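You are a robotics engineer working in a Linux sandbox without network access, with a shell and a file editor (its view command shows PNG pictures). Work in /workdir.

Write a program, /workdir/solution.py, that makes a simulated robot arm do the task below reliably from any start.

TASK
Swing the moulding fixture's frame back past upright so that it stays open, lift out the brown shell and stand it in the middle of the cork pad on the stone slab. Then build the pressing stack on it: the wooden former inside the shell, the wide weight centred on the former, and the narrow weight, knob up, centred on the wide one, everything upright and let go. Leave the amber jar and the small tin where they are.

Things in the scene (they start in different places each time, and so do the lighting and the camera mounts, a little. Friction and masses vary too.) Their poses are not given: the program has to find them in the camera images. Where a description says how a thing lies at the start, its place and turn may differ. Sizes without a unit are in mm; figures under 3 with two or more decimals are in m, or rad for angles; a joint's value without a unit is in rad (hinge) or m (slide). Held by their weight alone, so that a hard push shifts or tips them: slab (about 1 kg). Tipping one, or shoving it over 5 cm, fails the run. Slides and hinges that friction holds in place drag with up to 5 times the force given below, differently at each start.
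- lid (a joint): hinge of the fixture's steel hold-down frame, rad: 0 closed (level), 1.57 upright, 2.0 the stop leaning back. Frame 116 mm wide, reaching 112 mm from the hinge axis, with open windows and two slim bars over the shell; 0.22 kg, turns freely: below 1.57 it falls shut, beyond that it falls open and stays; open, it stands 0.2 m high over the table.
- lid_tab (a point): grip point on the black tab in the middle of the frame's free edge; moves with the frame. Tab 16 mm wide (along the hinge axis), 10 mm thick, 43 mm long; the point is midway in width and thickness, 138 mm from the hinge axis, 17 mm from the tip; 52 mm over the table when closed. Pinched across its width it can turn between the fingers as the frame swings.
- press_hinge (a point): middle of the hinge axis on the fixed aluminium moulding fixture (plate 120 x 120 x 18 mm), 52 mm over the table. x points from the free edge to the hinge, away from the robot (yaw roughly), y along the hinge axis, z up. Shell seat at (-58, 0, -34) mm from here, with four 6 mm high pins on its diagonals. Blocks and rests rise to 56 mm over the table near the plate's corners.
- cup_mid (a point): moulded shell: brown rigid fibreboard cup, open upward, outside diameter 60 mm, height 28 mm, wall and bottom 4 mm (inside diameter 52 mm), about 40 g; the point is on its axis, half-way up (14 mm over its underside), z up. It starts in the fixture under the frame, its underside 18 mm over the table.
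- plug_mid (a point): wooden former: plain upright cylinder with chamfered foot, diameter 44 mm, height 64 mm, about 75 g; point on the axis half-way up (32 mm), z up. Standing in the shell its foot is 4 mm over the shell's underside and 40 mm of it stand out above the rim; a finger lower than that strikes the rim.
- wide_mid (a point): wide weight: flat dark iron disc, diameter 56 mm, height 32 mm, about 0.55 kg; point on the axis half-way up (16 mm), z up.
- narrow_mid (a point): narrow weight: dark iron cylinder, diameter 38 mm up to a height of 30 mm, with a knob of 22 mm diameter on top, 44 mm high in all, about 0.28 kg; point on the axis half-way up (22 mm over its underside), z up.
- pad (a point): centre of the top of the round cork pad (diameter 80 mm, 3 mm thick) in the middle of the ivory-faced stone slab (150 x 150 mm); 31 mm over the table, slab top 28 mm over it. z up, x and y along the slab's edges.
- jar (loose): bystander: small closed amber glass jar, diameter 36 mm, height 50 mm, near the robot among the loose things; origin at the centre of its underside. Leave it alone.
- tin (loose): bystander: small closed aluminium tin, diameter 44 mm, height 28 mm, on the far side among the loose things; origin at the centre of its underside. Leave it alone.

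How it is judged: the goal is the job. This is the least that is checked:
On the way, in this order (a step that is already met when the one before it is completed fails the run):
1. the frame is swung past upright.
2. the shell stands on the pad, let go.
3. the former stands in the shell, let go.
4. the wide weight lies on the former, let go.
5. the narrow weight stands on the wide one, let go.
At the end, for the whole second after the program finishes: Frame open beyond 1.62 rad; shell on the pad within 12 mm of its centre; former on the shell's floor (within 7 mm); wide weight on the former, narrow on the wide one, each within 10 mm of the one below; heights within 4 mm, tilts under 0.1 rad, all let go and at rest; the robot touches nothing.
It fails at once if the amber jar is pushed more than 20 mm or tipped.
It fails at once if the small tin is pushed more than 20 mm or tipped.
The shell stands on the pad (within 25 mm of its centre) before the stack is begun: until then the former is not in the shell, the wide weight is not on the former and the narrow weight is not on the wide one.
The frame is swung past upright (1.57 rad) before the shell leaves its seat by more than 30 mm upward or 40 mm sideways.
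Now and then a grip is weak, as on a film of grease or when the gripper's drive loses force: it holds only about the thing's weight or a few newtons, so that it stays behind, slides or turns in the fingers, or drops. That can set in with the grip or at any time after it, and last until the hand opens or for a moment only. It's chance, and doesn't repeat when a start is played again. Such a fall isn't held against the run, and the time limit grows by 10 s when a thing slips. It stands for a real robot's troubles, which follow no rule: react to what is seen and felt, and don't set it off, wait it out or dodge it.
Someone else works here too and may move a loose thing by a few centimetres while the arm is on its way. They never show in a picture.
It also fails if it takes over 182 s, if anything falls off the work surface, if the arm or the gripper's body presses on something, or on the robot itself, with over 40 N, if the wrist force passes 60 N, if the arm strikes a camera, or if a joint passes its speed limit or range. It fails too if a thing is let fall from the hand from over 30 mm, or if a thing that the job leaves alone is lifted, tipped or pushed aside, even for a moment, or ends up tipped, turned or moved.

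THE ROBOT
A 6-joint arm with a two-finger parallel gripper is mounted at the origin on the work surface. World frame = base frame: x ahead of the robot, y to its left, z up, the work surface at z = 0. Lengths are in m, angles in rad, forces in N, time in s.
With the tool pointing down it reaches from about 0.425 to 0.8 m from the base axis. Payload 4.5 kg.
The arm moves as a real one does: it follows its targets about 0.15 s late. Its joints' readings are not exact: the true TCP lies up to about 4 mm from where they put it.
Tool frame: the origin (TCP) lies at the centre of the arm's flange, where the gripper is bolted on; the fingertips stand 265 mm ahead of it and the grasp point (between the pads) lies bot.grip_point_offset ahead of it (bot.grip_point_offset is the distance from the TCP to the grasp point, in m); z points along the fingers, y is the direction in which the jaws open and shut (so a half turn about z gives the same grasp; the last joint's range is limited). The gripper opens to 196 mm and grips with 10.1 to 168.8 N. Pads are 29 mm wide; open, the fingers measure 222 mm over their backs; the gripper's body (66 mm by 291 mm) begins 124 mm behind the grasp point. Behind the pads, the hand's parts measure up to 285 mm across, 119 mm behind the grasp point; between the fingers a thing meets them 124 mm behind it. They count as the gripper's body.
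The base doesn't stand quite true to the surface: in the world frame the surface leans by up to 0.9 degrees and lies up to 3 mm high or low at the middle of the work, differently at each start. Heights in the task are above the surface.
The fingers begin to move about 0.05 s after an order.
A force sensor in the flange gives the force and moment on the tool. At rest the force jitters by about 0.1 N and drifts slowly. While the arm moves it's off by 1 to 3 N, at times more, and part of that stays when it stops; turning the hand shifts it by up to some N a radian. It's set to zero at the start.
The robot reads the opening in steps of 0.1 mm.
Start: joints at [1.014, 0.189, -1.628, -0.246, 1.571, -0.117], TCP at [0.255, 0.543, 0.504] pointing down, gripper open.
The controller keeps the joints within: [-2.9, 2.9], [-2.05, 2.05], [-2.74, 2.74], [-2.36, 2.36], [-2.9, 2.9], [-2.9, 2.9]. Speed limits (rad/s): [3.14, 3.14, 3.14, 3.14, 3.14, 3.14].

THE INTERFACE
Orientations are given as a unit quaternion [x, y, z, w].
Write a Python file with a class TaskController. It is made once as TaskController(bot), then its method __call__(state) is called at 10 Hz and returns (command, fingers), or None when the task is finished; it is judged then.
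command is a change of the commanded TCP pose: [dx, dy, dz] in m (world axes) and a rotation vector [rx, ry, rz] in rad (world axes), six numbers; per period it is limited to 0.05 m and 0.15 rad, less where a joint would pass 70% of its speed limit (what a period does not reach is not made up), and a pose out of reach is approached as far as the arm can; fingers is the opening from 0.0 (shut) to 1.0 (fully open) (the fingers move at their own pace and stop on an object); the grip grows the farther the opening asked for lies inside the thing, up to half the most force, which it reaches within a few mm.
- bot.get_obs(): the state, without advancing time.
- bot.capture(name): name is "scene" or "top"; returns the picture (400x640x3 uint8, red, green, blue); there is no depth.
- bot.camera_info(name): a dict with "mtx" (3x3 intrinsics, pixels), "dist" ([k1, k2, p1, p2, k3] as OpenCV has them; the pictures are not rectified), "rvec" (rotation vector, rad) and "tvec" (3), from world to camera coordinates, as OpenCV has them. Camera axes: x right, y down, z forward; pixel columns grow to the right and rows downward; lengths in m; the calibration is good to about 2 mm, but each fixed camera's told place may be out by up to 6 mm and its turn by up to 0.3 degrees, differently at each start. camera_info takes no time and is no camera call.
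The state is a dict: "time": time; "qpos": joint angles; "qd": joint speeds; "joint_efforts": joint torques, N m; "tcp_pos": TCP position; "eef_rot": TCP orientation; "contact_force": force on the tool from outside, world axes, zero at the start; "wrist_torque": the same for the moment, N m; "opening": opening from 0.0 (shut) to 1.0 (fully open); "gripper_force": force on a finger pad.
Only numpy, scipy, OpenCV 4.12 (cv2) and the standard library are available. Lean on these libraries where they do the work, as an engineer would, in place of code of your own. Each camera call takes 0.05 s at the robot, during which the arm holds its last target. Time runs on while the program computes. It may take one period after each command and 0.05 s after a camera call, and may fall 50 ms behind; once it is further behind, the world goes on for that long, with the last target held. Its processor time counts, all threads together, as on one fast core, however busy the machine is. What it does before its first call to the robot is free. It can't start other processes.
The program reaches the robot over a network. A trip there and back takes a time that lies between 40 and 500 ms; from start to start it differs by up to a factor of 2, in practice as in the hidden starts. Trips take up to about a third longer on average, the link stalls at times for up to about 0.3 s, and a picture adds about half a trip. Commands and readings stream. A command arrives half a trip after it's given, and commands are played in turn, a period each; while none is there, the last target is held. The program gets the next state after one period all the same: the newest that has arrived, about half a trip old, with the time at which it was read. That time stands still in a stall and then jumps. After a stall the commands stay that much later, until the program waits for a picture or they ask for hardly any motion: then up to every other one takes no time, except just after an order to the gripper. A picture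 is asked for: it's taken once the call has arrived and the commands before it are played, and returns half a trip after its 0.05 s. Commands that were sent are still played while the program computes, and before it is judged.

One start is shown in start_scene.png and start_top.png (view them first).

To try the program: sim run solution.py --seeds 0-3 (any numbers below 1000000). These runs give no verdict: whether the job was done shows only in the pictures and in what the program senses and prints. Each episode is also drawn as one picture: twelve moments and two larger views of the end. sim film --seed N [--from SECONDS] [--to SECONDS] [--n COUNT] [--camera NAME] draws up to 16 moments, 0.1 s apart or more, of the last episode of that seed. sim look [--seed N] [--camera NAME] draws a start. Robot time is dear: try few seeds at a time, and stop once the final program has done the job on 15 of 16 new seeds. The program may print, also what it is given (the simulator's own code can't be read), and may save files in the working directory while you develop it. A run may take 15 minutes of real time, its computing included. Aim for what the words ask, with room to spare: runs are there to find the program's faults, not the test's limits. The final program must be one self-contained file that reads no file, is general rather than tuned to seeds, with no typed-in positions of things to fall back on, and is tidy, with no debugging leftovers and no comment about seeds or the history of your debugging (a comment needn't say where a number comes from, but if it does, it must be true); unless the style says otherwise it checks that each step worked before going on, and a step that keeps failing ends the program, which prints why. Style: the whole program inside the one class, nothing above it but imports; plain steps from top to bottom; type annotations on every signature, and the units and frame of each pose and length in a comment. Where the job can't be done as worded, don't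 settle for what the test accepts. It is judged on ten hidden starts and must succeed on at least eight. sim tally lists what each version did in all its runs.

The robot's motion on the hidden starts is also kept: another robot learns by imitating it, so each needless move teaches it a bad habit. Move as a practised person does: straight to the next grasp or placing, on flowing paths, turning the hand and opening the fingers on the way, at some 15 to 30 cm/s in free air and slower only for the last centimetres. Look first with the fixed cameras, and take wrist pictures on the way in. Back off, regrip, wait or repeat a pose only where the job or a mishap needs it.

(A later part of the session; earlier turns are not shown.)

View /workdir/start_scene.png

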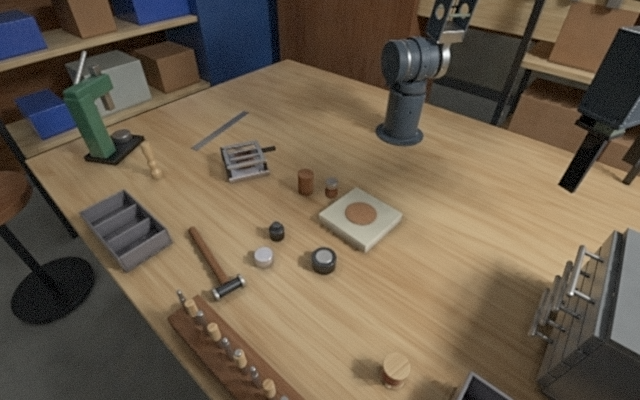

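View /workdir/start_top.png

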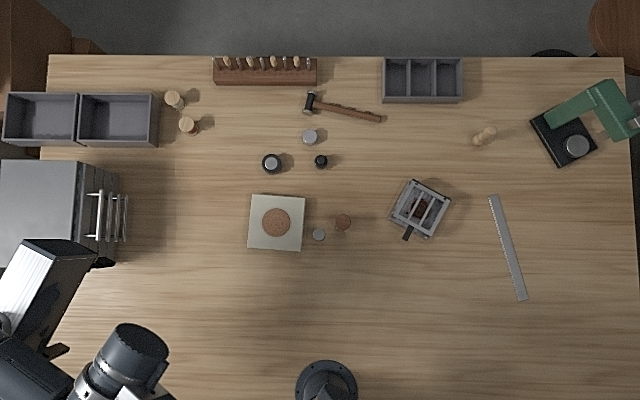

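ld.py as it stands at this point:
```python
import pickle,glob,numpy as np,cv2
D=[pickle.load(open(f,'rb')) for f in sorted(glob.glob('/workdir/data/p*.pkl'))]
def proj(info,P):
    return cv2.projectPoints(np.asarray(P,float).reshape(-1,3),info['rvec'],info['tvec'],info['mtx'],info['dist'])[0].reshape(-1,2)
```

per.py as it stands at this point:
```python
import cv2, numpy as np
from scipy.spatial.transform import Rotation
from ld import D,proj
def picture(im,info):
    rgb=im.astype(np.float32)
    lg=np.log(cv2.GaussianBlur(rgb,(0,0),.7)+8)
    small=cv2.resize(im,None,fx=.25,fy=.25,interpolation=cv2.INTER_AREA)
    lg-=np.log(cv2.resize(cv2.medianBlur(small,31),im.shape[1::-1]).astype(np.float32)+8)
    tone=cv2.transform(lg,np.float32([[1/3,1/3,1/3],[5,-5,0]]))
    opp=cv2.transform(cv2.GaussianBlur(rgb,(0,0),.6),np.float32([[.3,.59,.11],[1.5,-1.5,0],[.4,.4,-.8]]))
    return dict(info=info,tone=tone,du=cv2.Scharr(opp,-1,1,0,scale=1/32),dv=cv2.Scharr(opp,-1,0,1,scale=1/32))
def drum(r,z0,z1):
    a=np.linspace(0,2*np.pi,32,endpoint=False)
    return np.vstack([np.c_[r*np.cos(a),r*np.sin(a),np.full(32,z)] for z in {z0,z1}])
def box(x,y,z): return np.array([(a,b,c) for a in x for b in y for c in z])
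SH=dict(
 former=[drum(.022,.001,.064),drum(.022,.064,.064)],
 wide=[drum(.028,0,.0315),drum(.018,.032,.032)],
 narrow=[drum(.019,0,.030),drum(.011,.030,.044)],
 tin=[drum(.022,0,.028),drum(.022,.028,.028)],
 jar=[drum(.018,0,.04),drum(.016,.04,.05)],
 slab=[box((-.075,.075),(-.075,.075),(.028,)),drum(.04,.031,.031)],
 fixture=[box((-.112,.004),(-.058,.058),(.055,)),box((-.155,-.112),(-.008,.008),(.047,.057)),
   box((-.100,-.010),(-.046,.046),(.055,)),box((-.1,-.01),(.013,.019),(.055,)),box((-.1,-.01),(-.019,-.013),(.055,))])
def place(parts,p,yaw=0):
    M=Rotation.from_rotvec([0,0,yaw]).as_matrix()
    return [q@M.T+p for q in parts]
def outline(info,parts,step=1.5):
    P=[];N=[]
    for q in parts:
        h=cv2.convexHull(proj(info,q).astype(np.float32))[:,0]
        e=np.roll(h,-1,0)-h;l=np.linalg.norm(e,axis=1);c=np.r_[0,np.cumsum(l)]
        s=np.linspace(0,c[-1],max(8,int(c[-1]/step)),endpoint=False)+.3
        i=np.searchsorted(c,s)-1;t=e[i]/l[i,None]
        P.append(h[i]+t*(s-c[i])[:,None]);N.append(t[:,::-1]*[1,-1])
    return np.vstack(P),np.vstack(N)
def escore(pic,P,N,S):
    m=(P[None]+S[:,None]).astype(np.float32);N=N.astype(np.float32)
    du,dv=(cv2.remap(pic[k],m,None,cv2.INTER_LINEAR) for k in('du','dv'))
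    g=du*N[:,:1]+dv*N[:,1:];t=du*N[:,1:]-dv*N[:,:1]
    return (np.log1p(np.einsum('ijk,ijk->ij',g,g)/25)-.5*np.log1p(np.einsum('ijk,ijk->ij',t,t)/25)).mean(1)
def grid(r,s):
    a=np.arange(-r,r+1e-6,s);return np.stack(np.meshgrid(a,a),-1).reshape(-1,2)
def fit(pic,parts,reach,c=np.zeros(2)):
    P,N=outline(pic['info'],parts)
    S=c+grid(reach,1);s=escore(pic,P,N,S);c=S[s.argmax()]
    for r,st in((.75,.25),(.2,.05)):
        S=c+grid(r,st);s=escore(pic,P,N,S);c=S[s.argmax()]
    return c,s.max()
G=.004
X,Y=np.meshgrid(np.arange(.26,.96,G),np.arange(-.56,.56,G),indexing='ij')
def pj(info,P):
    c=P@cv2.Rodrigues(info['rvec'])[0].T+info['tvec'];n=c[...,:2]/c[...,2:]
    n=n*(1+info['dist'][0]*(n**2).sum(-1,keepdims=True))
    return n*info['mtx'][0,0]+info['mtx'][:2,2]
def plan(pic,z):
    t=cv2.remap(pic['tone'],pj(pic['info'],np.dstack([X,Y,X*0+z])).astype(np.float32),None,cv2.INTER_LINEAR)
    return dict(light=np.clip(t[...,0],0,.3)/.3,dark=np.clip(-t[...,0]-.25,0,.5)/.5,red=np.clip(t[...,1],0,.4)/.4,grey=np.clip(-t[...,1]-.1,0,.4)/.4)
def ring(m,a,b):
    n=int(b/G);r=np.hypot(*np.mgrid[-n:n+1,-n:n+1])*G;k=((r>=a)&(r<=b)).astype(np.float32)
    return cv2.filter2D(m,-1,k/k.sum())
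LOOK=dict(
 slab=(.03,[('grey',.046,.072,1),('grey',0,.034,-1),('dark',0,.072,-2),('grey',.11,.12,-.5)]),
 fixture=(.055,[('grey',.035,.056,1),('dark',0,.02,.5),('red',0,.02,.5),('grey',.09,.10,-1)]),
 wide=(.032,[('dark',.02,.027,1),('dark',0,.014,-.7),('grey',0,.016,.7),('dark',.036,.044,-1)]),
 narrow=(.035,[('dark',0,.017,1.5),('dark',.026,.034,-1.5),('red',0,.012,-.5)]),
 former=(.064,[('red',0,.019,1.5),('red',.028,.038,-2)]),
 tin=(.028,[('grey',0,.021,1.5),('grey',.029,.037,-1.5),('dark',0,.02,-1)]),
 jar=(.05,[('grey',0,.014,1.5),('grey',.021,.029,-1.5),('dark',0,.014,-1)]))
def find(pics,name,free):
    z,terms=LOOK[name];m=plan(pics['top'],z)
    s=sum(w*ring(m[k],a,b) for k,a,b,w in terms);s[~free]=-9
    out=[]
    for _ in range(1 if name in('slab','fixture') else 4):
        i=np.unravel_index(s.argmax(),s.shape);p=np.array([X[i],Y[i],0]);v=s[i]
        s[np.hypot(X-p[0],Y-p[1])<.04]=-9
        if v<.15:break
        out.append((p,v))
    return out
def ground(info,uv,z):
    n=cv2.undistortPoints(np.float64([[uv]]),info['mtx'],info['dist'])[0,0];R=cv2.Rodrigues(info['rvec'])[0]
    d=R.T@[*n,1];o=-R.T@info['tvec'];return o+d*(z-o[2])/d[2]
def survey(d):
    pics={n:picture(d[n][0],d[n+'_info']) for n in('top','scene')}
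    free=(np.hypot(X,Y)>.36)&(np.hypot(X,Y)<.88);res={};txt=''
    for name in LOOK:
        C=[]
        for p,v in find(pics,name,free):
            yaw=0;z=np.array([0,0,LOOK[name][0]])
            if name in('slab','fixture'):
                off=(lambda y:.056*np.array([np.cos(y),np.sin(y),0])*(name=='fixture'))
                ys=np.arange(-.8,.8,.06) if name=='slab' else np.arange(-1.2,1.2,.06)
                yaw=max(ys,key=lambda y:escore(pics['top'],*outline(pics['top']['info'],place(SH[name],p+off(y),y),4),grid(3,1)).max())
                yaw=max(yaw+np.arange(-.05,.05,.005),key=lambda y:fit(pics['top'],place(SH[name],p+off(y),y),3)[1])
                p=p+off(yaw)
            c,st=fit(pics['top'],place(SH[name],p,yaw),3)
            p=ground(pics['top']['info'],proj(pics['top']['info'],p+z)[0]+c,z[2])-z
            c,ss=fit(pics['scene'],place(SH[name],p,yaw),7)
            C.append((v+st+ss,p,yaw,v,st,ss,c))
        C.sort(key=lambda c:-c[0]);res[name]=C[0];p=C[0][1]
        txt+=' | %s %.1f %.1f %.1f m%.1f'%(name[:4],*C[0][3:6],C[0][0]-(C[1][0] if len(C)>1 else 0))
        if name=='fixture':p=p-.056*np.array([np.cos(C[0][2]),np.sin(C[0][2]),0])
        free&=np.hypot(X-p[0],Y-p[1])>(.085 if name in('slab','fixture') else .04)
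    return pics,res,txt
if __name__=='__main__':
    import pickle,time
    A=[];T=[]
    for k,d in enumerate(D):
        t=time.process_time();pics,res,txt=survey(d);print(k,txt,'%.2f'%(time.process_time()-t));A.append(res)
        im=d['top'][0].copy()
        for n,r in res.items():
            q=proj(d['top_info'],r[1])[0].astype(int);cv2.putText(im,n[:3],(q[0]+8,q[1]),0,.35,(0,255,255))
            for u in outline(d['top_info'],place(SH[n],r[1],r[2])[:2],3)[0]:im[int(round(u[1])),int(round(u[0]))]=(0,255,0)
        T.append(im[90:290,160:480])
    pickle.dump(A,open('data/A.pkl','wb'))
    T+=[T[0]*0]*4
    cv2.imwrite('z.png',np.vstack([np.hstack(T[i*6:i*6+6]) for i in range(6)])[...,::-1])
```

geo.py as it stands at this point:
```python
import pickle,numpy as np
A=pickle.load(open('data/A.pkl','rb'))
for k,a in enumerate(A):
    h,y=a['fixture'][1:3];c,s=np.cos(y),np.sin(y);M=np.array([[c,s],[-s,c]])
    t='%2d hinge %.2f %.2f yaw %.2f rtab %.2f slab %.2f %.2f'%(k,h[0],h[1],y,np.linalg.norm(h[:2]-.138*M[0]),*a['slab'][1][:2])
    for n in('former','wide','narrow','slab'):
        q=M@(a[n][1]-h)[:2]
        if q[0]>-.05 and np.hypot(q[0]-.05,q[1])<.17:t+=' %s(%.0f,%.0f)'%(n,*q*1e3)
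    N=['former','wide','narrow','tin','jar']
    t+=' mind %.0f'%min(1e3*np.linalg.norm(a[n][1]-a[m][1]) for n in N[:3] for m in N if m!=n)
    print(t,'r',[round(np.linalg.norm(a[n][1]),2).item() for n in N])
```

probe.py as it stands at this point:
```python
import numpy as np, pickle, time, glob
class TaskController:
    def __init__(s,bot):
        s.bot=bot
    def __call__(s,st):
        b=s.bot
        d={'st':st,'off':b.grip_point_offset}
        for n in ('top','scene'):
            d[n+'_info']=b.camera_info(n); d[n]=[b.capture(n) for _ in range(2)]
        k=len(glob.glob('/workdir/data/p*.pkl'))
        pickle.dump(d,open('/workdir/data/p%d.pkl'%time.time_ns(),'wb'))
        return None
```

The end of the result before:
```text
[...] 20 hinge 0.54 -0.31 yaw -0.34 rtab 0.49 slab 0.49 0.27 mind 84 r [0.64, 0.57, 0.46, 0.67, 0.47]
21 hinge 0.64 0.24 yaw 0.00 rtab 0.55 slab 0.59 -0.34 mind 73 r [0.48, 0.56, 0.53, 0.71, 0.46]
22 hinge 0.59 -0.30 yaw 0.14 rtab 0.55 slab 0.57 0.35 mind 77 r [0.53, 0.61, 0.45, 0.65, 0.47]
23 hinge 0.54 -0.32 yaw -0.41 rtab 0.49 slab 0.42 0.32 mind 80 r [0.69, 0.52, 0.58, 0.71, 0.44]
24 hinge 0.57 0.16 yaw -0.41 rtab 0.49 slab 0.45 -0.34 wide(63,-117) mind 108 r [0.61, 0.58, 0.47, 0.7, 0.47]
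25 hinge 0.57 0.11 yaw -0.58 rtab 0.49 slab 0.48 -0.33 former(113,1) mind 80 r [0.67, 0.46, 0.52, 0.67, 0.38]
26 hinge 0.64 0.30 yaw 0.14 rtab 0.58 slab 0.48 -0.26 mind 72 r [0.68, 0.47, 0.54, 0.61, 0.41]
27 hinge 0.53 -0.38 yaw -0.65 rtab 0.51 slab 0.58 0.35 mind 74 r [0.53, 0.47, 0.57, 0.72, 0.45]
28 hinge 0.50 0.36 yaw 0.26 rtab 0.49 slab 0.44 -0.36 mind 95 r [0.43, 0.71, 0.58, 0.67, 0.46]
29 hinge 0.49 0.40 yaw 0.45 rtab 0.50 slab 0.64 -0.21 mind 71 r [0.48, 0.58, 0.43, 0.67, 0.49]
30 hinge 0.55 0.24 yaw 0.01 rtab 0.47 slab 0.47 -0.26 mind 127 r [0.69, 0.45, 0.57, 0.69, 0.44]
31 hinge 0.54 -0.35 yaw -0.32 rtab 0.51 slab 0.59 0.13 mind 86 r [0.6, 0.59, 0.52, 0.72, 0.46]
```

```bash
cd /workdir; cat > solution.py <<'E'
from typing import Any, Generator, Optional

import cv2
import numpy as np
from scipy.optimize import least_squares
from scipy.spatial.transform import Rotation


class TaskController:
    """Opens the moulding fixture and builds the pressing stack on the cork pad.

    Lengths are in m, angles in rad, forces in N. Positions are in the world (base) frame unless
    a comment says otherwise. The hand's position is the point midway between its fingertips.
    The hand points down; its yaw is the heading of the tool's x axis (the jaws move across it).
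    """

    # A step yields (command, fingers) once a period and may return a result.
    Step = Generator[tuple[np.ndarray, float], None, Any]

    PERIOD = 0.1  # s
    TIP = 0.265  # flange to fingertips, m along the tool's z
    STROKE = 0.196  # full opening, m
    SPEED, ACCELERATION = 0.28, 0.7  # in free air, m/s and m/s^2
    TRIES = 4

    # The stack, bottom to top. All in m; heights are over the thing's underside.
    STACK = ("shell", "former", "wide", "narrow")
    WIDTH = {"shell": 0.060, "former": 0.044, "wide": 0.056, "narrow": 0.038,
             "tin": 0.044, "jar": 0.036}
    HEIGHT = {"shell": 0.028, "former": 0.064, "wide": 0.032, "narrow": 0.044,
              "tin": 0.028, "jar": 0.050, "slab": 0.031, "fixture": 0.056}
    GRIP_HEIGHT = {"shell": 0.009, "former": 0.032, "wide": 0.007, "narrow": 0.007}  # fingertips
    # Height of each thing's underside over the table once it is stacked, m.
    LEVEL = {"shell": 0.031, "former": 0.035, "wide": 0.099, "narrow": 0.131}

    # Fixture frame: origin on the table under the shell's seat, x toward the hinge, z up; m.
    HINGE = np.array([0.058, 0.0, 0.052])
    SEAT_HEIGHT = 0.018
    TAB_RADIUS, TAB_WIDTH = 0.141, 0.016  # where the tab is pinched, m from the hinge axis
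    LID_STOP = 2.0  # rad

    # How things look from above: (tone, inner radius, outer radius, weight); radii in m.
    RINGS = {
        "slab": [("grey", 0.046, 0.072, 1), ("grey", 0, 0.034, -1), ("dark", 0, 0.072, -2),
                 ("grey", 0.11, 0.12, -0.5)],
        "fixture": [("grey", 0.035, 0.056, 1), ("dark", 0, 0.02, 0.5), ("red", 0, 0.02, 0.5),
                    ("grey", 0.09, 0.1, -1)],
        "wide": [("dark", 0.02, 0.027, 1), ("dark", 0, 0.014, -0.7), ("grey", 0, 0.016, 0.7),
                 ("dark", 0.036, 0.044, -1)],
        "narrow": [("dark", 0, 0.017, 1.5), ("dark", 0.026, 0.034, -1.5), ("red", 0, 0.012, -0.5)],
        "tin": [("grey", 0, 0.021, 1.5), ("grey", 0.029, 0.037, -1.5), ("dark", 0, 0.02, -1)],
        "jar": [("grey", 0, 0.014, 1.5), ("grey", 0.021, 0.029, -1.5), ("dark", 0, 0.014, -1)],
        "former": [("red", 0, 0.019, 1.5), ("red", 0.028, 0.038, -2)],
        "shell": [("dark", 0, 0.028, 1), ("red", 0, 0.028, 0.5), ("dark", 0.038, 0.046, -1.5)],
    }
    # The tone that is stronger inside a thing's outline than around it.
    FILL = {"shell": "dark", "former": "red", "wide": "dark", "narrow": "dark", "tin": "grey",
            "jar": None, "slab": "grey", "fixture": None, "lid": None, "body": "grey",
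            "fingers": "dark"}
    CELL = 0.004  # pitch of the plan-view grid, m

    # Expected size of the errors that are estimated on the way: each camera's turn (rad) and
    # place (m), the table's height (m) and slopes, the hand's radial, tangential and vertical
    # offset (m) and its radial and tangential lean (rad).
    ERROR_SIZE = np.array(([0.003] * 3 + [0.004] * 3) * 2 + [0.003, 0.008, 0.008]
                          + [0.0015, 0.001, 0.0015, 0.003, 0.003])

    def __init__(self, bot: Any) -> None:
        self.bot = bot
        self.state: dict = {}
        self.steps = self.job()
        # What is commanded: fingertip position (m, as the arm reads it), yaw (rad), opening (m).
        self.goal, self.yaw, self.gap = np.zeros(3), 0.0, self.STROKE
        self.held: Optional[str] = None
        # What is known of the things. at: (x, y) in m; base: underside over the table in m.
        self.at: dict[str, np.ndarray] = {}
        self.base = {name: 0.0 for name in self.HEIGHT} | {"shell": self.SEAT_HEIGHT}
        self.turn = {name: 0.0 for name in self.HEIGHT}  # yaw, rad
        self.lid = 0.0  # rad
        self.clutter = np.zeros((0, 3))  # unknown things on the table: x, y and top, m
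        self.error = np.zeros(len(self.ERROR_SIZE))
        self.marks: list[tuple] = []  # sightings of things: camera, name, height (m), pixel
        self.hand_marks: list[tuple] = []  # of the hand: camera, point (m), lever (m), pixel
        self.cameras: dict[str, dict] = {}
        self.grid = np.dstack(np.meshgrid(np.arange(0.26, 0.96, self.CELL),
                                          np.arange(-0.56, 0.56, self.CELL), indexing="ij"))

    def __call__(self, state: dict) -> Optional[tuple[np.ndarray, float]]:
        self.state = state
        try:
            return next(self.steps, None)
        except RuntimeError as reason:
            print(f"Stopped: {reason}")
            return None

    # ------------------------------------------------------------------ the job

    def job(self) -> Step:
        self.goal, self.yaw = self.hand_pose()
        self.survey()
        yield from self.open_frame()
        for level, name in enumerate(self.STACK):
            for _ in range(self.TRIES):
                if not (yield from self.pick(name)):
                    continue
                below = self.STACK[level - 1] if level else "slab"
                if (yield from self.place(name, self.at[below], self.LEVEL[name])):
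                    break
            else:
                raise RuntimeError(f"the {name} could not be stacked")
        yield from self.follow([self.goal + [0, 0, 0.08]])
        self.look("scene")
        self.look("top")

    def open_frame(self) -> Step:
        """Pinches the tab across its width and swings the frame back to its stop."""
        for _ in range(self.TRIES):
            over = [0, 0, 0.035]
            yield from self.travel(self.tab_grip(0.0) + over, self.turn["fixture"], 0.045)
            self.look("top")
            self.look("scene")
            self.calibrate()
            self.sync()
            yield from self.descend(self.tab_grip(0.0))
            if (yield from self.grip(self.TAB_WIDTH)):
                arc = [self.tab_grip(angle) for angle in np.linspace(0, self.LID_STOP - 0.08, 40)]
                yield from self.follow(arc, speed=0.18)
                yield from self.wait(2)
            yield from self.release(0.05)
            self.lid = self.LID_STOP
            return
        raise RuntimeError("the frame could not be opened")

    def pick(self, name: str) -> Step:
        """Takes hold of a thing from above; returns whether it is in the hand."""
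        gap = self.WIDTH[name] + 0.026
        for _ in range(self.TRIES):
            yaw = self.best_yaw(name, self.grip_point(name), gap)[0]
            hover = self.grip_point(name)
            hover[2] += self.HEIGHT[name] - self.GRIP_HEIGHT[name] + 0.025
            yield from self.travel(hover, yaw, gap)
            self.look("top")
            picture = self.look("scene")
            self.calibrate()
            self.sync()
            before = self.at[name].copy()
            self.track(picture, name)
            if np.linalg.norm(self.at[name] - before) < 0.008:
                break
        yield from self.descend(self.grip_point(name))
        if (yield from self.grip(self.WIDTH[name])):
            self.held = name
            return True
        yield from self.release(gap)
        return False

    def place(self, name: str, spot: np.ndarray, base: float) -> Step:
        """Stands the held thing at spot (x, y in m), base m over the table."""
        end = self.reading(self.on_table(spot, base + self.GRIP_HEIGHT[name]))
        gap = self.WIDTH[name] + 0.018
        yaw = self.best_yaw(name, end, gap)[0]
        lead_in = 0.045 if name == "former" else 0.025
        yield from self.travel(end + [0, 0, 0.003], yaw, self.gap, lead_in)
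        yield from self.touch_down(0.008)
        yield from self.release(gap)
        self.move_thing(name, spot)
        self.base[name] = base
        return True

    # ------------------------------------------------------------------ moving

    def hand_pose(self) -> tuple[np.ndarray, float]:
        """Fingertip position (m) and yaw (rad) as the arm reads them."""
        axes = Rotation.from_quat(self.state["eef_rot"]).as_matrix()
        return self.state["tcp_pos"] + self.TIP * axes[:, 2], np.arctan2(axes[1, 0], axes[0, 0])

    def sync(self) -> None:
        """With the arm at rest, takes its reading as the commanded position."""
        if np.abs(self.state["qd"]).max() < 0.015:
            self.goal = self.hand_pose()[0]

    def step(self, position: np.ndarray, yaw: float) -> Step:
        """Commands a fingertip position (m) and yaw (rad) for one period."""
        command = np.r_[position - self.goal, 0, 0, yaw - self.yaw]
        self.goal, self.yaw = np.array(position), yaw
        yield command, self.gap / self.STROKE

    def wait(self, periods: int) -> Step:
        for _ in range(periods):
            yield from self.step(self.goal, self.yaw)

    def timed(self, path: np.ndarray, limit: np.ndarray, end_speed: float = 0.0) -> np.ndarray:
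        """Resamples a dense path (rows x, y, z, yaw) once a period; limit is in m/s per row."""
        moves = np.diff(path, axis=0) * [1, 1, 1, 0.2]  # a radian counts as 0.2 m
        length = np.maximum(np.linalg.norm(moves, axis=1), 1e-7)
        bend = np.linalg.norm(np.diff(moves / length[:, None], axis=0), axis=1) / length[1:]
        speed = np.minimum(limit, np.r_[0, np.sqrt(1.0 / np.maximum(bend, 1e-3)), end_speed])
        for i, ds in enumerate(length):
            speed[i + 1] = min(speed[i + 1], np.sqrt(speed[i] ** 2 + 2 * self.ACCELERATION * ds))
        for i, ds in reversed(list(enumerate(length))):
            speed[i] = min(speed[i], np.sqrt(speed[i + 1] ** 2 + 2 * self.ACCELERATION * ds))
        time = np.r_[0, np.cumsum(2 * length / (speed[:-1] + speed[1:]))]
        ticks = np.linspace(0, time[-1], int(time[-1] / self.PERIOD) + 2)[1:]
        return np.column_stack([np.interp(ticks, time, column) for column in path.T])

    def follow(self, points: list[np.ndarray], speed: float = SPEED) -> Step:
        """Moves through fingertip positions (m) without turning the hand."""
        points = np.array(points if len(points) > 1 else np.linspace(self.goal, points[0], 30))
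        path = np.c_[points, np.full(len(points), self.yaw)]
        for row in self.timed(path, np.full(len(path), speed)):
            yield from self.step(row[:3], self.yaw)

    def descend(self, end: np.ndarray) -> Step:
        """Lowers the open hand to end (m), taking up any sideways correction first."""
        u = np.linspace(0, 1, 30)[:, None]
        share = np.c_[1 - (1 - u) ** 4, 1 - (1 - u) ** 4, u]
        yield from self.follow(list(self.goal + share * (end - self.goal)), speed=0.1)

    def travel(self, end: np.ndarray, yaw: float, gap: float, lead_in: float = 0.0) -> Step:
        """Rises clear, arches over what stands in the way and comes down on end (m).

        The hand turns to yaw (rad) and opens to gap (m) on the way. The last lead_in m are
        vertical and slow.
        """
        cloud = self.obstacles(self.held)
        hang = self.GRIP_HEIGHT[self.held] if self.held else 0.0
        near = np.linalg.norm(cloud[:, :2] - self.goal[:2], axis=1) < 0.036
        start = self.goal + [0, 0, 0.012]
        start[2] = max(start[2], cloud[near, 2].max(initial=0) + hang + 0.004)
        finish = end + [0, 0, lead_in]
        u = np.linspace(0, 1, 60)[:, None]
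        ease = 3 * u ** 2 - 2 * u ** 3
        for top in max(start[2], finish[2]) + np.arange(0.02, 0.3, 0.015):
            arch = np.c_[start[:2] + ease * (finish - start)[:2],
                         (1 - u) ** 3 * start[2] + 3 * u * (1 - u) * top + u ** 3 * finish[2],
                         self.yaw + ease * (yaw - self.yaw)]
            room = self.clearance(arch[::2], max(gap, self.gap), cloud, self.held)
            wanted = np.minimum(room[0] + 0.08 * u[::2, 0], room[-1] + 0.08 * u[::-2, 0])
            if np.all(room > np.minimum(wanted, 0.028) - 0.002):
                break
        rise = np.linspace(np.r_[self.goal, self.yaw], arch[0], 10, endpoint=False)
        drop = np.linspace(arch[-1], np.r_[end, yaw], 13)[1:13 if lead_in else 1]
        path = np.vstack([rise, arch, drop])
        limit = np.r_[np.full(len(path) - len(drop), self.SPEED), np.linspace(0.08, 0.02, len(drop))]
        for row in self.timed(path, limit):
            if row[2] > start[2] or np.linalg.norm(row[:2] - start[:2]) > 0.02:
                self.gap = gap
            yield from self.step(row[:3], row[3])

    def touch_down(self, reach: float) -> Step:
        """Creeps down by up to reach (m); returns whether the held thing met its support."""
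        rest = self.state["contact_force"][2]
        for _ in range(int(reach / 0.0006)):
            if self.state["contact_force"][2] - rest > 4:
                yield from self.step(self.goal + [0, 0, 0.001], self.yaw)
                return True
            yield from self.step(self.goal - [0, 0, 0.0006], self.yaw)
        return False

    def grip(self, width: float) -> Step:
        """Closes on a thing of the given width (m); returns whether it is between the pads."""
        yield from self.wait(1)
        self.gap = width - 0.0005
        yield from self.wait(5)
        for _ in range(6):
            if self.state["gripper_force"] > 8:
                return True
            self.gap -= 0.0003
            yield from self.wait(3)
        return False

    def release(self, gap: float) -> Step:
        """Opens the fingers to gap (m)."""
        self.gap, self.held = gap, None
        for _ in range(10):
            yield from self.wait(1)
            if self.state["opening"] * self.STROKE > gap - 0.01:
                return

    # ------------------------------------------------------------------ geometry

    @staticmethod
    def drum(radius: float, *heights: float) -> np.ndarray:
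        """Vertices of an upright cylinder or, with one height, a disc; m."""
        angle = np.linspace(0, 2 * np.pi, 32, endpoint=False)
        return np.vstack([np.c_[radius * np.cos(angle), radius * np.sin(angle), np.full(32, z)]
                          for z in heights])

    @staticmethod
    def box(xs: Any, ys: Any, zs: Any) -> np.ndarray:
        """All combinations of the given coordinates (m), as points."""
        return np.array([(x, y, z) for x in xs for y in ys for z in zs], float)

    def shape(self, name: str) -> list[np.ndarray]:
        """A thing's convex parts as they show in pictures; m from the middle of its underside."""
        drum, box = self.drum, self.box
        if name == "fixture":
            frame = [box((-0.1105, 0.004), (-0.058, 0.058), [0.0035]),
                     box((-0.1535, -0.1105), (-0.007, 0.007), (-0.005, 0.005)),
                     box((-0.1005, -0.011), (-0.0465, 0.0465), [0.0035]),
                     box((-0.1005, -0.011), (0.0135, 0.02), [0.0035]),
                     box((-0.1005, -0.011), (-0.02, -0.0135), [0.0035])]
            return [self.swung(part, self.lid) for part in frame]
        if name == "slab":
            return [box((-0.075, 0.075), (-0.075, 0.075), [0.028]), drum(0.041, 0.031)]
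        radius, *rest = {"shell": (0.0295, 0, 0.028, 0.026, 0.028),
                         "former": (0.022, 0.001, 0.064, 0.0215, 0.064),
                         "wide": (0.027, 0.001, 0.031, 0.0185, 0.0315),
                         "narrow": (0.018, 0.001, 0.031, 0.0095, 0.031, 0.042),
                         "tin": (0.021, 0.001, 0.027, 0.0205, 0.027),
                         "jar": (0.018, 0, 0.04, 0.016, 0.04, 0.05)}[name]
        return [drum(radius, *rest[:2]), drum(*rest[2:])]

    def swung(self, points: np.ndarray, angle: float) -> np.ndarray:
        """Points of the frame (m from the hinge, frame shut) in the fixture's frame at angle."""
        return Rotation.from_rotvec([0, angle, 0]).apply(points) + self.HINGE

    def on_table(self, spot: np.ndarray, height: Any, error: Any = None) -> np.ndarray:
        """The world point(s) at (x, y) in m and the given height (m) over the table."""
        level, *slope = (self.error if error is None else error)[12:15]
        z = level + (spot - [0.55, 0]) @ slope + height
        return np.concatenate([spot, np.asarray(z)[..., None]], axis=-1)

    def posed(self, name: str, points: np.ndarray, spot: Any = None) -> np.ndarray:
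        """Points of a thing's own frame in the world, the thing being at spot (x, y); m."""
        spot = self.at[name] if spot is None else spot
        lean = Rotation.from_rotvec([self.error[14], -self.error[13], 0])
        turn = lean * Rotation.from_rotvec([0, 0, self.turn[name]])
        return turn.apply(points) + self.on_table(spot, self.base[name])

    def parts(self, name: str, spot: Any = None) -> list[np.ndarray]:
        return [self.posed(name, part, spot) for part in self.shape(name)]

    def arm_error(self, points: np.ndarray, lever: Any, error: np.ndarray) -> np.ndarray:
        """True minus read position (m) of points of the hand, lever m above the fingertips."""
        radial = points * [1, 1, 0] / np.linalg.norm(points[..., :2], axis=-1, keepdims=True)
        across = radial[..., [1, 0, 2]] * [-1, 1, 0]
        return (radial * (error[15] + lever * error[18]) + across * (error[16] + lever * error[19])
                + [0, 0, error[17]])

    def reading(self, point: np.ndarray) -> np.ndarray:
        """What the arm reads (m) when its fingertips are at the given world point."""
        return point - self.arm_error(point, 0.0, self.error)

    def grip_point(self, name: str) -> np.ndarray:
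        """Fingertip position (m) for taking hold of a thing."""
        return self.reading(self.posed(name, np.array([0, 0, self.GRIP_HEIGHT[name]])))

    def tab_grip(self, angle: float) -> np.ndarray:
        """Fingertip position (m) that puts the pads on the tab with the frame at angle (rad)."""
        tab = self.posed("fixture", self.swung(np.array([-self.TAB_RADIUS, 0, 0]), angle))
        return self.reading(tab - [0, 0, self.TIP - self.bot.grip_point_offset])

    def obstacles(self, skip: Optional[str]) -> np.ndarray:
        """Points (m) on the top of everything that stands on the table, but for skip."""
        side = np.linspace(-1, 1, 11)
        frame = np.vstack([self.box(np.linspace(-0.112, 0, 8), 0.058 * side, [0]),
                           self.box((-0.155, -0.14, -0.125), (-0.008, 0.008), (-0.005, 0.005))])
        corners = self.box((-0.06, -0.045, 0.045, 0.06), (-0.06, -0.045, 0.045, 0.06), [0.056])
        clouds = [self.posed("fixture", np.vstack([self.swung(frame, self.lid), corners])),
                  self.posed("slab", self.box(0.075 * side, 0.075 * side, [0.028]))]
        for name, width in self.WIDTH.items():
            if name != skip and name in self.at:
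                top = np.vstack([self.drum(width / 2, 0), self.drum(width / 4, 0)[::4]])
                clouds.append(self.posed(name, top + [0, 0, self.HEIGHT[name]]))
        return np.vstack(clouds)

    def clearance(self, poses: np.ndarray, gap: float, cloud: np.ndarray,
                  held: Optional[str] = None) -> np.ndarray:
        """Least distance (m) from the hand at each pose (x, y, z, yaw) to the cloud's columns."""
        dx, dy, dz = np.moveaxis(cloud[None] - poses[:, None, :3], 2, 0)
        cos, sin = np.cos(poses[:, 3:]), np.sin(poses[:, 3:])
        x, y = np.abs(dx * cos + dy * sin), np.abs(dy * cos - dx * sin)  # hand frame, m
        beyond = [(x - 0.0145, y - gap / 2 - 0.016, -dz), (x - 0.033, y - 0.146, 0.128 - dz)]
        if held:
            beyond.append((np.hypot(x, y) - self.WIDTH[held] / 2, 0 * y,
                           -dz - self.GRIP_HEIGHT[held]))
        beyond = np.array(beyond)
        distance = np.linalg.norm(np.maximum(beyond, 0), axis=1) + np.minimum(beyond.max(axis=1), 0)
        return distance.min(axis=(0, 2))

    def best_yaw(self, name: str, point: np.ndarray, gap: float) -> tuple[float, float]:
        """The yaw (rad) for the hand at point (m), and the clearance (m) that it leaves."""
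        yaws = np.arange(-1.3, 1.9, 0.05)
        poses = np.c_[np.tile(point, (len(yaws), 1)), yaws]
        cloud = self.obstacles(name)
        room = self.clearance(poses, gap, cloud[cloud[:, 2] > point[2] - 0.003])
        sight = np.arctan2(*(self.cameras["scene"]["place"] - point)[1::-1])
        cost = (8 * np.maximum(1 - room / 0.025, 0) ** 2 + 0.25 * np.abs(yaws - self.yaw)
                + 0.5 * np.sin(yaws - sight) ** 4 * (self.held is None))
        return yaws[cost.argmin()], room[cost.argmin()]

    # ------------------------------------------------------------------ seeing

    def project(self, camera: str, points: np.ndarray, error: Any = None) -> np.ndarray:
        """Pixels of world points (m), with the camera's pose corrected."""
        error = self.error if error is None else error
        turn, shift = error[:12].reshape(2, 2, 3)[int(camera == "scene")]
        info = self.cameras[camera]
        axes = cv2.Rodrigues(turn)[0] @ info["axes"]
        local = (points - info["place"] - shift) @ axes.T
        ray = local[..., :2] / local[..., 2:]
        k1, k2, _, _, k3 = info["dist"]
        r2 = (ray ** 2).sum(axis=-1, keepdims=True)
        ray = ray * (1 + r2 * (k1 + r2 * (k2 + r2 * k3)))
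        return ray * np.diag(info["mtx"])[:2] + info["mtx"][:2, 2]

    def look(self, camera: str) -> dict:
        """Takes a picture: its tones against the table's, its gradients and what the hand hides."""
        if camera not in self.cameras:
            info = self.bot.camera_info(camera)
            axes = cv2.Rodrigues(np.asarray(info["rvec"], float))[0]
            self.cameras[camera] = dict(info, axes=axes, place=-axes.T @ info["tvec"])
        image = self.bot.capture(camera)
        self.state = self.bot.get_obs()
        rgb = cv2.GaussianBlur(image.astype(np.float32), (0, 0), 0.6)
        if "table" not in self.cameras[camera]:
            small = cv2.resize(image, None, fx=0.25, fy=0.25, interpolation=cv2.INTER_AREA)
            table = cv2.resize(cv2.medianBlur(small, 31), image.shape[1::-1])
            self.cameras[camera]["table"] = np.log(table.astype(np.float32) + 8)
        ratio = np.log(rgb + 8) - self.cameras[camera]["table"]
        light, red = cv2.split(cv2.transform(ratio, np.float32([[1 / 3] * 3, [5, -5, 0]])))
        opponent = cv2.transform(rgb, np.float32([[0.3, 0.59, 0.11], [1.5, -1.5, 0], [0.4, 0.4, -0.8]]))
        picture = {"camera": camera, "clear": np.ones(image.shape[:2], np.float32),
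                   "dark": np.clip(-2 * light - 0.5, 0, 1), "red": np.clip(2.5 * red, 0, 1),
                   "grey": np.clip(-2.5 * red - 0.25, 0, 1),
                   "du": cv2.Scharr(opponent, -1, 1, 0, scale=1 / 32),
                   "dv": cv2.Scharr(opponent, -1, 0, 1, scale=1 / 32)}
        if self.at:
            self.sight_hand(picture)
        return picture

    def sight_hand(self, picture: dict) -> None:
        """Notes where the hand shows in a picture and masks it there."""
        camera, half = picture["camera"], self.state["opening"] * self.STROKE / 2
        # Tool frame, m.
        body = [self.box((-0.033, 0.033), (-0.145, 0.145), (-0.001, 0.121))]
        fingers = [np.vstack([self.box((-0.0135, 0.0135), side * (half + np.array([0.0015, 0.0115])), [0.262]),
                              self.box((-0.01, 0.01), side * (half + np.array([0.002, 0.0165])), [0.15])])
                   for side in (1, -1)]
        tool = Rotation.from_quat(self.state["eef_rot"])
        for name, parts, depth in [("body", body, 0.06), ("fingers", fingers, 0.23)]:
            point, lever = self.state["tcp_pos"] + tool.apply([0, 0, depth]), self.TIP - depth
            offset = self.arm_error(point, lever, self.error)
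            parts = [self.state["tcp_pos"] + tool.apply(part) + offset for part in parts]
            if name == "body" or camera == "scene":
                shift, score = self.fit(picture, name, parts, 8 if len(self.hand_marks) < 3 else 3)
                if score > 1.5:
                    pixel = self.project(camera, point + offset) + shift
                    self.hand_marks.append((camera, point, lever, pixel))
                self.hide(picture, parts, shift)

    def hide(self, picture: dict, parts: list[np.ndarray], shift: Any = 0) -> None:
        """Masks convex parts (world, m), shifted by some pixels, in a picture."""
        for part in parts:
            pixels = np.round(self.project(picture["camera"], part) + shift).astype(np.int32)
            hull = cv2.convexHull(pixels)
            cv2.fillConvexPoly(picture["clear"], hull, 0)
            cv2.polylines(picture["clear"], [hull], True, 0, 3)

    def outline(self, camera: str, parts: list[np.ndarray], pitch: float) -> list[np.ndarray]:
        """Pixels, pitch apart, on the outlines of convex parts; their outward normals; part numbers."""
        found = []
        for number, part in enumerate(parts):
            hull = cv2.convexHull(self.project(camera, part).astype(np.float32))[:, 0]
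            edge = np.roll(hull, -1, axis=0) - hull
            length = np.linalg.norm(edge, axis=1)
            run = np.r_[0, np.cumsum(length)]
            count = np.clip(int(run[-1] / pitch), 8, 120)
            along = (np.arange(count) + 0.5) * run[-1] / count
            i = np.searchsorted(run, along) - 1
            tangent = edge[i] / length[i, None]
            found.append((hull[i] + tangent * (along - run[i])[:, None],
                          tangent[:, ::-1] * [1, -1], np.full(count, number)))
        return [np.concatenate(column).astype(np.float32) for column in zip(*found)]

    def match(self, picture: dict, name: str, outline: list[np.ndarray], shifts: np.ndarray,
              use_tone: bool = True) -> np.ndarray:
        """How well the picture bears out an outline at each shift (pixels)."""
        points, normal, part = outline
        pixels = points + shifts[:, None].astype(np.float32)
        du, dv, clear = (cv2.remap(picture[key], pixels, None, cv2.INTER_LINEAR)
                         for key in ("du", "dv", "clear"))
        across = du * normal[:, :1] + dv * normal[:, 1:]
        along = du * normal[:, 1:] - dv * normal[:, :1]
        score = (np.log1p(np.einsum("ijk,ijk->ij", across, across) / 25)
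                 - 0.5 * np.log1p(np.einsum("ijk,ijk->ij", along, along) / 25))
        if use_tone and self.FILL[name]:
            inside, outside = (cv2.remap(picture[self.FILL[name]], pixels + side * normal, None,
                                         cv2.INTER_LINEAR) for side in (-2.0, 2.5))
            score += 2.5 * (inside - outside) * ((part == 0) | (name == "fingers"))
        return (score * clear).sum(axis=1) / np.maximum(clear.sum(axis=1), 0.5 * len(points))

    @staticmethod
    def square(reach: float, pitch: float) -> np.ndarray:
        """A square grid of 2-D offsets around zero."""
        line = np.arange(-reach, reach + pitch / 2, pitch)
        return np.dstack(np.meshgrid(line, line)).reshape(-1, 2)

    def fit(self, picture: dict, name: str, parts: list[np.ndarray],
            reach: int) -> tuple[np.ndarray, float]:
        """The shift (pixels, up to reach) at which parts (world, m) fit best, and its score."""
        outline = self.outline(picture["camera"], parts, 1.5)
        shifts = self.square(reach, 1)
        shift = shifts[self.match(picture, name, outline, shifts).argmax()]
        for span, pitch in ((0.75, 0.25), (0.15, 0.075)):
            shifts = shift + self.square(span, pitch)
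            shift = shifts[self.match(picture, name, outline, shifts, False).argmax()]
        return shift, self.match(picture, name, outline, shift[None])[0]

    def sight(self, picture: dict, name: str, spot: np.ndarray,
              reach: int) -> tuple[np.ndarray, float, tuple]:
        """Fits a thing near spot (x, y in m); returns its place, the score and the sighting."""
        camera, parts = picture["camera"], self.parts(name, spot)
        shift, score = self.fit(picture, name, parts, reach)
        middle = np.mean([part[:, 2].mean() for part in parts]) - self.on_table(spot, 0.0)[2]
        pixels = self.project(camera, self.on_table(spot + [[0, 0], [0.01, 0], [0, 0.01]], middle))
        moved = np.linalg.solve((pixels[1:] - pixels[0]).T / 0.01, shift)
        return spot + moved, score, (camera, name, middle, pixels[0] + shift)

    def plan(self, picture: dict, height: float) -> dict[str, np.ndarray]:
        """A picture's tones laid out on the grid, height m over the table."""
        pixels = self.project(picture["camera"], self.on_table(self.grid, height)).astype(np.float32)
        return {tone: cv2.remap(picture[tone], pixels, None, cv2.INTER_LINEAR)
                for tone in ("dark", "red", "grey")}

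    def find(self, top: dict, scene: dict, name: str, free: np.ndarray) -> None:
        """Searches the free grid cells for a thing from above and confirms it from the side."""
        tones = self.plan(top, self.base[name] + self.HEIGHT[name])
        likeness = np.zeros(free.shape)
        for tone, inner, outer, weight in self.RINGS[name]:
            n = int(outer / self.CELL)
            radius = np.hypot(*np.mgrid[-n:n + 1, -n:n + 1]) * self.CELL
            ring = ((radius >= inner) & (radius <= outer)).astype(np.float32)
            likeness += weight * cv2.filter2D(tones[tone], -1, ring / ring.sum())
        likeness[~free] = 0
        found = []
        while likeness.max() > 0.25 and len(found) < (4 if name in self.WIDTH else 1):
            score, spot = likeness.max(), self.grid.reshape(-1, 2)[likeness.argmax()]
            likeness[np.linalg.norm(self.grid - spot, axis=2) < 0.04] = 0
            if name not in self.WIDTH:
                self.find_turn(top, name, spot, np.arange(-1.2, 1.2, 0.06), 1.0, 3.0)
                spot = self.sight(top, name, spot, 4)[0]
                self.find_turn(top, name, spot, self.turn[name] + np.arange(-0.05, 0.05, 0.004), 0.25, 0.5)
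            spot, from_above, top_mark = self.sight(top, name, spot, 3)
            _, from_side, scene_mark = self.sight(scene, name, spot, 7)
            found.append((score + from_above + from_side, spot, [top_mark, scene_mark]))
        if not found:
            raise RuntimeError(f"the {name} is not to be seen")
        _, self.at[name], marks = max(found, key=lambda candidate: candidate[0])
        self.marks += marks

    def find_turn(self, top: dict, name: str, spot: np.ndarray, yaws: np.ndarray, pitch: float,
                  reach: float) -> None:
        """Sets a thing's yaw to the best of yaws (rad), trying shifts of up to reach pixels."""
        scores = []
        for self.turn[name] in yaws:
            outline = self.outline("top", self.parts(name, spot), 3 * pitch + 0.5)
            scores.append(self.match(top, name, outline, self.square(reach, pitch), False).max())
        self.turn[name] = yaws[np.argmax(scores)]

    def survey(self) -> None:
        """Finds everything on the table with both cameras."""
        top, scene = self.look("top"), self.look("scene")
        free = np.abs(np.linalg.norm(self.grid, axis=2) - 0.62) < 0.27
        for name in ("slab", "fixture", "wide", "narrow", "tin", "jar", "former"):
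            self.find(top, scene, name, free)
            free &= np.linalg.norm(self.grid - self.at[name], axis=2) > self.WIDTH.get(name, 0.13) / 2 + 0.02
        self.calibrate()

    def track(self, picture: dict, name: str) -> None:
        spot, score, mark = self.sight(picture, name, self.at[name], 25)
        if np.linalg.norm(spot - self.at[name]) > 0.005:
            self.move_thing(name, self.sight(picture, name, spot, 2)[0])

    def move_thing(self, name: str, spot: np.ndarray) -> None:
        """Puts a thing at spot (x, y in m); its old sightings still serve the calibration."""
        former_self = f"{name} {len(self.at)}"
        if any(mark[1] == name for mark in self.marks):
            self.at[former_self] = self.at[name]
            self.marks = [(camera, former_self if seen == name else seen, *rest)
                          for camera, seen, *rest in self.marks]
        self.at[name] = np.array(spot)

    def calibrate(self) -> None:
        """Adjusts cameras, table, arm and things together so that all sightings agree."""
        names = sorted({mark[1] for mark in self.marks})
        count = len(self.error)
        camera, name, height, pixel = map(np.array, zip(*self.marks))
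        index = np.searchsorted(names, name)
        point, lever = np.zeros((0, 3)), np.zeros(0)
        if self.hand_marks:
            seen_by, point, lever, hand_pixel = map(np.array, zip(*self.hand_marks))
            camera, pixel = np.r_[camera, seen_by], np.vstack([pixel, hand_pixel])

        def residuals(values: np.ndarray) -> np.ndarray:
            error, spots = values[:count], values[count:].reshape(-1, 2)
            points = np.vstack([self.on_table(spots[index], height, error),
                                point + self.arm_error(point, lever[:, None], error)])
            miss = (np.where((camera == "top")[:, None], self.project("top", points, error),
                             self.project("scene", points, error)) - pixel).ravel() / 0.3
            return np.r_[miss / (1 + (miss / 2) ** 2) ** 0.25, error / self.ERROR_SIZE]

        guess = np.concatenate([self.error] + [self.at[name] for name in names])
        values = least_squares(residuals, guess, method="lm", x_scale=0.003, ftol=1e-3).x
        self.error = values[:count]
        self.at.update(zip(names, values[count:].reshape(-1, 2)))
        if self.base["shell"] == self.SEAT_HEIGHT:
            self.at["shell"] = self.at["fixture"]
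E
cat > tail.py <<'E'

import pickle as _pk, time as _tm, traceback as _tb
class _Bot:
    def __init__(s,b,o): s.b=b;s.o=o;s.grip_point_offset=b.grip_point_offset
    def camera_info(s,n): return s.b.camera_info(n)
    def get_obs(s): return s.b.get_obs()
    def capture(s,n):
        im=s.b.capture(n); s.o._pics.append((n,im,s.b.get_obs(),len(s.o._log),s.o._snap())); return im
class TaskController(Base):
    def __init__(s,bot):
        s._log=[];s._pics=[];s._id=None
        super().__init__(_Bot(bot,s))
    def _snap(s):
        import copy
        return copy.deepcopy({k:v for k,v in s.__dict__.items() if k not in('bot','steps','cameras','grid') and k[0]!='_'})
    def _where(s):
        g=s.steps;w=[]
        while g is not None and hasattr(g,'gi_code'):
            w.append(g.gi_code.co_name);g=g.gi_yieldfrom
        return '/'.join(w[1:])
    def _save(s):
        I={n:s.bot.camera_info(n) for n in('top','scene')}
        s._id='%06d'%(abs(I['top']['tvec'][0])*1e9%1e6)
        _pk.dump(dict(log=s._log,pics=s._pics,info=I,end=s._snap()),open('/workdir/logs/%s.pkl'%s._id,'wb'))
    def __call__(s,st):
        t=_tm.process_time()
        try: r=super().__call__(st)
        except Exception: print(_tb.format_exc()); r=None
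        s._log.append((st,s.goal.copy(),s.yaw,s.gap,s._where(),_tm.process_time()-t))
        if len(s._log)==1: s._save(); print('LOG',s._id)
        if r is None or (np.linalg.norm(st['contact_force'])>40 and len(s._log)%2) or len(s._log)%100==0: s._save()
        return r
E
cat > dev.sh <<'E'
#!/bin/bash
cd /workdir; mkdir -p logs
(sed 's/^class TaskController:/class Base:/' solution.py; cat tail.py) > dev.py
sim run dev.py --seeds $1 | tee last.txt
awk '/^seed [0-9]+:/{s=$2;sub(":","",s)} /LOG/{system("cp logs/"$2".pkl logs/s"s".pk")}' last.txt
E
chmod +x dev.sh
cat > off.py <<'E'
from ld import *
import time,solution
np.set_printoptions(precision=2,suppress=True,linewidth=200)
class Bot:
    grip_point_offset=.2538
    def __init__(s,d):s.d=d
    def camera_info(s,n):return s.d[n+'_info']
    def capture(s,n):return s.d[n][0]
    def get_obs(s):return s.d['st']
A=pickle.load(open('data/A.pkl','rb'));Rs=[]
for k,d in enumerate(D):
    c=solution.TaskController(Bot(d));t=time.process_time();c.survey();t=time.process_time()-t
    r=np.array([c.project(m[0],c.on_table(c.at[m[1]],m[2]))-m[3] for m in c.marks]);Rs.append(r)
    print(k,'%.2f'%t,np.array([np.linalg.norm(c.at[n]-A[k][n][1][:2])*1e3 for n in('slab','wide','narrow','former','tin','jar')]).round(0),'%.3f'%(c.turn['fixture']-A[k]['fixture'][2]),np.abs(r).max(1).round(1),c.error[12:15]*1e3)
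print(np.mean(Rs,0).T,np.std(Rs,0).T,sep='\n')
E
python3 off.py
```

```text
0 0.63 [ 8.  7.  8.  8. 10.  7.] -0.001 [0.1 0.1 0.2 0.3 0.2 0.2 0.1 0.1 0.2 0.1 0.2 0.6 0.1 0.1] [ -0.72 -12.15   0.64]
1 0.60 [5. 6. 7. 5. 5. 6.] 0.014 [0.1 0.1 0.2 0.2 0.1 0.1 0.1 0.2 0.2 0.3 0.2 0.9 0.2 0.7] [ 2.11 -3.45 16.4 ]
2 0.60 [4. 5. 6. 6. 4. 4.] 0.001 [0.2 0.6 0.1 0.1 0.1 0.1 0.1 0.2 0.2 0.2 0.4 0.8 0.2 0.1] [-0.01 -1.29 16.12]
3 0.47 [2. 3. 1. 4. 2. 2.] 0.001 [0.3 0.4 0.8 0.5 0.1 0.1 0.1 0.1 0.4 0.7 0.2 0.5 0.3 0.2] [-0.13 -4.59 12.43]
4 0.46 [3. 1. 2. 2. 1. 2.] 0.003 [0.2 0.3 0.2 0.3 0.1 0.1 0.3 0.2 0.1 0.1 0.4 0.9 0.2 0.3] [-0.85  7.6   4.42]
5 0.47 [6. 6. 5. 5. 7. 4.] 0.003 [0.3 0.3 0.2 0.2 0.  0.  0.2 0.3 0.3 0.1 0.3 0.2 0.2 0.2] [  1.37 -12.2    3.86]
6 0.48 [  5.   6.   5. 663.   8.   6.] -0.004 [0.4 0.4 0.3 0.9 0.1 0.3 0.3 0.3 0.4 0.4 0.3 0.6 0.5 0.8] [ 0.85 -7.82 19.33]
7 0.51 [2. 1. 4. 2. 1. 2.] 0.002 [0.1 0.1 0.3 0.7 0.2 0.2 0.1 0.2 0.2 0.2 0.2 1.2 0.1 0.3] [0.26 0.1  5.18]
8 0.40 [3. 2. 2. 2. 4. 2.] 0.010 [0.1 0.1 0.1 0.1 0.1 0.1 0.2 0.3 0.2 0.3 0.3 0.8 0.1 0.3] [-0.66 -5.37  1.44]
9 0.51 [3. 3. 5. 4. 4. 3.] 0.002 [0.2 0.2 0.3 0.9 0.2 0.2 0.1 0.2 0.1 0.1 0.4 0.8 0.1 0.1] [  0.47 -11.95   2.43]
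10 0.52 [4. 4. 4. 5. 3. 3.] 0.000 [0.1 0.4 0.6 0.4 0.1 0.2 0.1 0.1 0.2 0.1 0.2 1.2 0.2 0.3] [-0.08 -8.77  6.36]
11 0.53 [4. 4. 3. 4. 3. 3.] -0.002 [0.1 0.2 0.1 0.  0.  0.  0.1 0.1 0.1 0.1 0.3 0.8 0.2 0.3] [-0.77  1.69 -2.72]
12 0.51 [2. 2. 2. 3. 2. 2.] 0.004 [0.3 0.3 0.1 0.1 0.2 0.3 0.1 0.1 0.2 0.2 0.2 0.4 0.2 0.6] [-0.4   2.9  -5.79]
13 0.54 [4. 5. 6. 4. 5. 5.] 0.007 [0.1 0.1 0.2 0.4 0.1 0.1 0.1 0.1 0.1 0.1 0.2 0.6 0.1 0.3] [ 0.54 -8.62  0.84]
14 0.53 [1. 2. 2. 1. 2. 2.] 0.001 [0.1 0.2 0.1 0.2 0.  0.  0.2 0.3 0.1 0.1 0.1 0.2 0.2 0.4] [-0.7  -2.58 -5.96]
15 0.47 [3. 2. 3. 2. 4. 5.] 0.000 [0.2 0.4 0.1 0.1 0.1 0.2 0.1 0.1 0.1 0.1 0.4 1.  0.2 0.2] [-0.71  3.6  13.26]
16 0.50 [6. 4. 4. 5. 4. 3.] 0.000 [0.2 0.3 0.2 0.2 0.1 0.3 0.1 0.2 0.1 0.1 0.3 0.6 0.2 1.3] [-1.65 -2.61 -7.77]
17 0.56 [8. 7. 6. 7. 7. 7.] 0.008 [0.1 0.1 0.2 0.1 0.1 0.1 0.1 0.1 0.3 0.1 0.2 0.3 0.4 0.7] [-0.19  0.8  14.14]
18 0.52 [2. 3. 3. 4. 1. 1.] 0.001 [0.2 0.2 0.4 2.9 0.5 0.6 0.4 0.2 0.2 0.2 0.2 0.1 0.6 0.3] [ -0.04   6.96 -10.19]
19 0.54 [2. 3. 3. 3. 2. 3.] 0.003 [0.2 0.3 0.1 0.6 0.  0.1 0.1 0.1 0.  0.  0.2 0.9 0.1 0.2] [1.19 2.07 6.83]
20 0.41 [1. 1. 1. 3. 1. 2.] -0.002 [0.2 0.4 0.3 0.5 0.2 0.2 0.1 0.1 0.3 0.2 0.3 0.9 0.4 0.3] [ 0.15  1.51 -8.85]
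21 0.55 [5. 5. 5. 6. 7. 7.] -0.002 [0.1 0.1 0.  0.  0.2 0.2 0.1 0.1 0.2 0.2 0.5 1.  0.4 0.4] [ 1.19 -8.64 -0.66]
22 0.51 [4. 4. 4. 5. 5. 3.] 0.003 [0.1 0.1 0.1 0.2 0.1 0.1 0.  0.  0.2 0.3 0.3 0.7 0.2 0.2] [ -0.51 -13.65  -6.02]
23 0.40 [5. 5. 5. 5. 6. 5.] 0.000 [0.2 0.2 0.3 0.9 0.1 0.1 0.2 0.2 0.2 0.2 0.2 0.9 0.2 0.2] [ 0.1  -0.51  3.43]
24 0.57 [5. 5. 5. 4. 6. 5.] -0.004 [0.1 0.2 0.3 0.6 0.1 0.2 0.  0.  0.1 0.1 0.3 0.7 0.1 0.1] [ 0.14 -0.26 -3.08]
25 0.54 [2. 3. 2. 4. 3. 3.] 0.006 [0.2 0.3 0.2 0.1 0.1 0.1 0.2 0.4 0.2 0.2 0.3 0.3 0.3 0.3] [-0.6  -8.99 -3.38]
26 0.58 [8. 8. 8. 9. 7. 7.] 0.003 [0.1 0.1 0.2 0.1 0.1 0.1 0.1 0.3 0.5 0.5 0.3 0.3 0.2 0.1] [-1.66 -8.26  3.94]
27 0.57 [2. 2. 4. 4. 4. 3.] 0.001 [0.2 0.2 0.1 0.7 0.1 0.1 0.2 0.2 0.1 0.1 0.2 0.6 0.3 0.3] [-0.41  2.46  7.92]
28 0.54 [2. 3. 3. 1. 3. 2.] 0.003 [0.1 0.1 0.  0.  0.1 0.1 0.1 0.1 0.4 0.2 0.2 0.6 0.2 0.3] [-0.08  0.85  5.64]
29 0.58 [5. 5. 4. 5. 6. 3.] 0.004 [0.2 0.2 0.2 0.2 0.1 0.1 0.1 0.1 0.2 0.2 0.3 0.7 0.1 0.2] [ -0.47  -1.91 -12.93]
30 0.54 [4. 4. 3. 4. 6. 4.] -0.007 [0.1 0.1 0.2 0.3 0.1 0.2 0.1 0.2 0.3 0.3 0.2 0.4 0.1 0.2] [-0.92 -1.22 -3.2 ]
31 0.52 [6. 6. 7. 6. 9. 7.] -0.001 [0.3 0.3 0.2 0.2 0.  0.  0.1 0.2 0.1 0.1 0.2 0.4 0.1 0.1] [ 1.48 -1.36  7.62]
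[[-0.07  0.01 -0.1  -0.04 -0.01  0.    0.09  0.04  0.04  0.07  0.17  0.02 -0.12 -0.06]
 [-0.09 -0.14  0.01 -0.07 -0.02 -0.04  0.04  0.12 -0.12 -0.04  0.17  0.62 -0.   -0.17]]
[[0.13 0.11 0.19 0.56 0.13 0.09 0.09 0.09 0.14 0.09 0.14 0.16 0.16 0.15]
 [0.14 0.19 0.19 0.61 0.1  0.17 0.11 0.13 0.17 0.2  0.15 0.33 0.19 0.34]]
```

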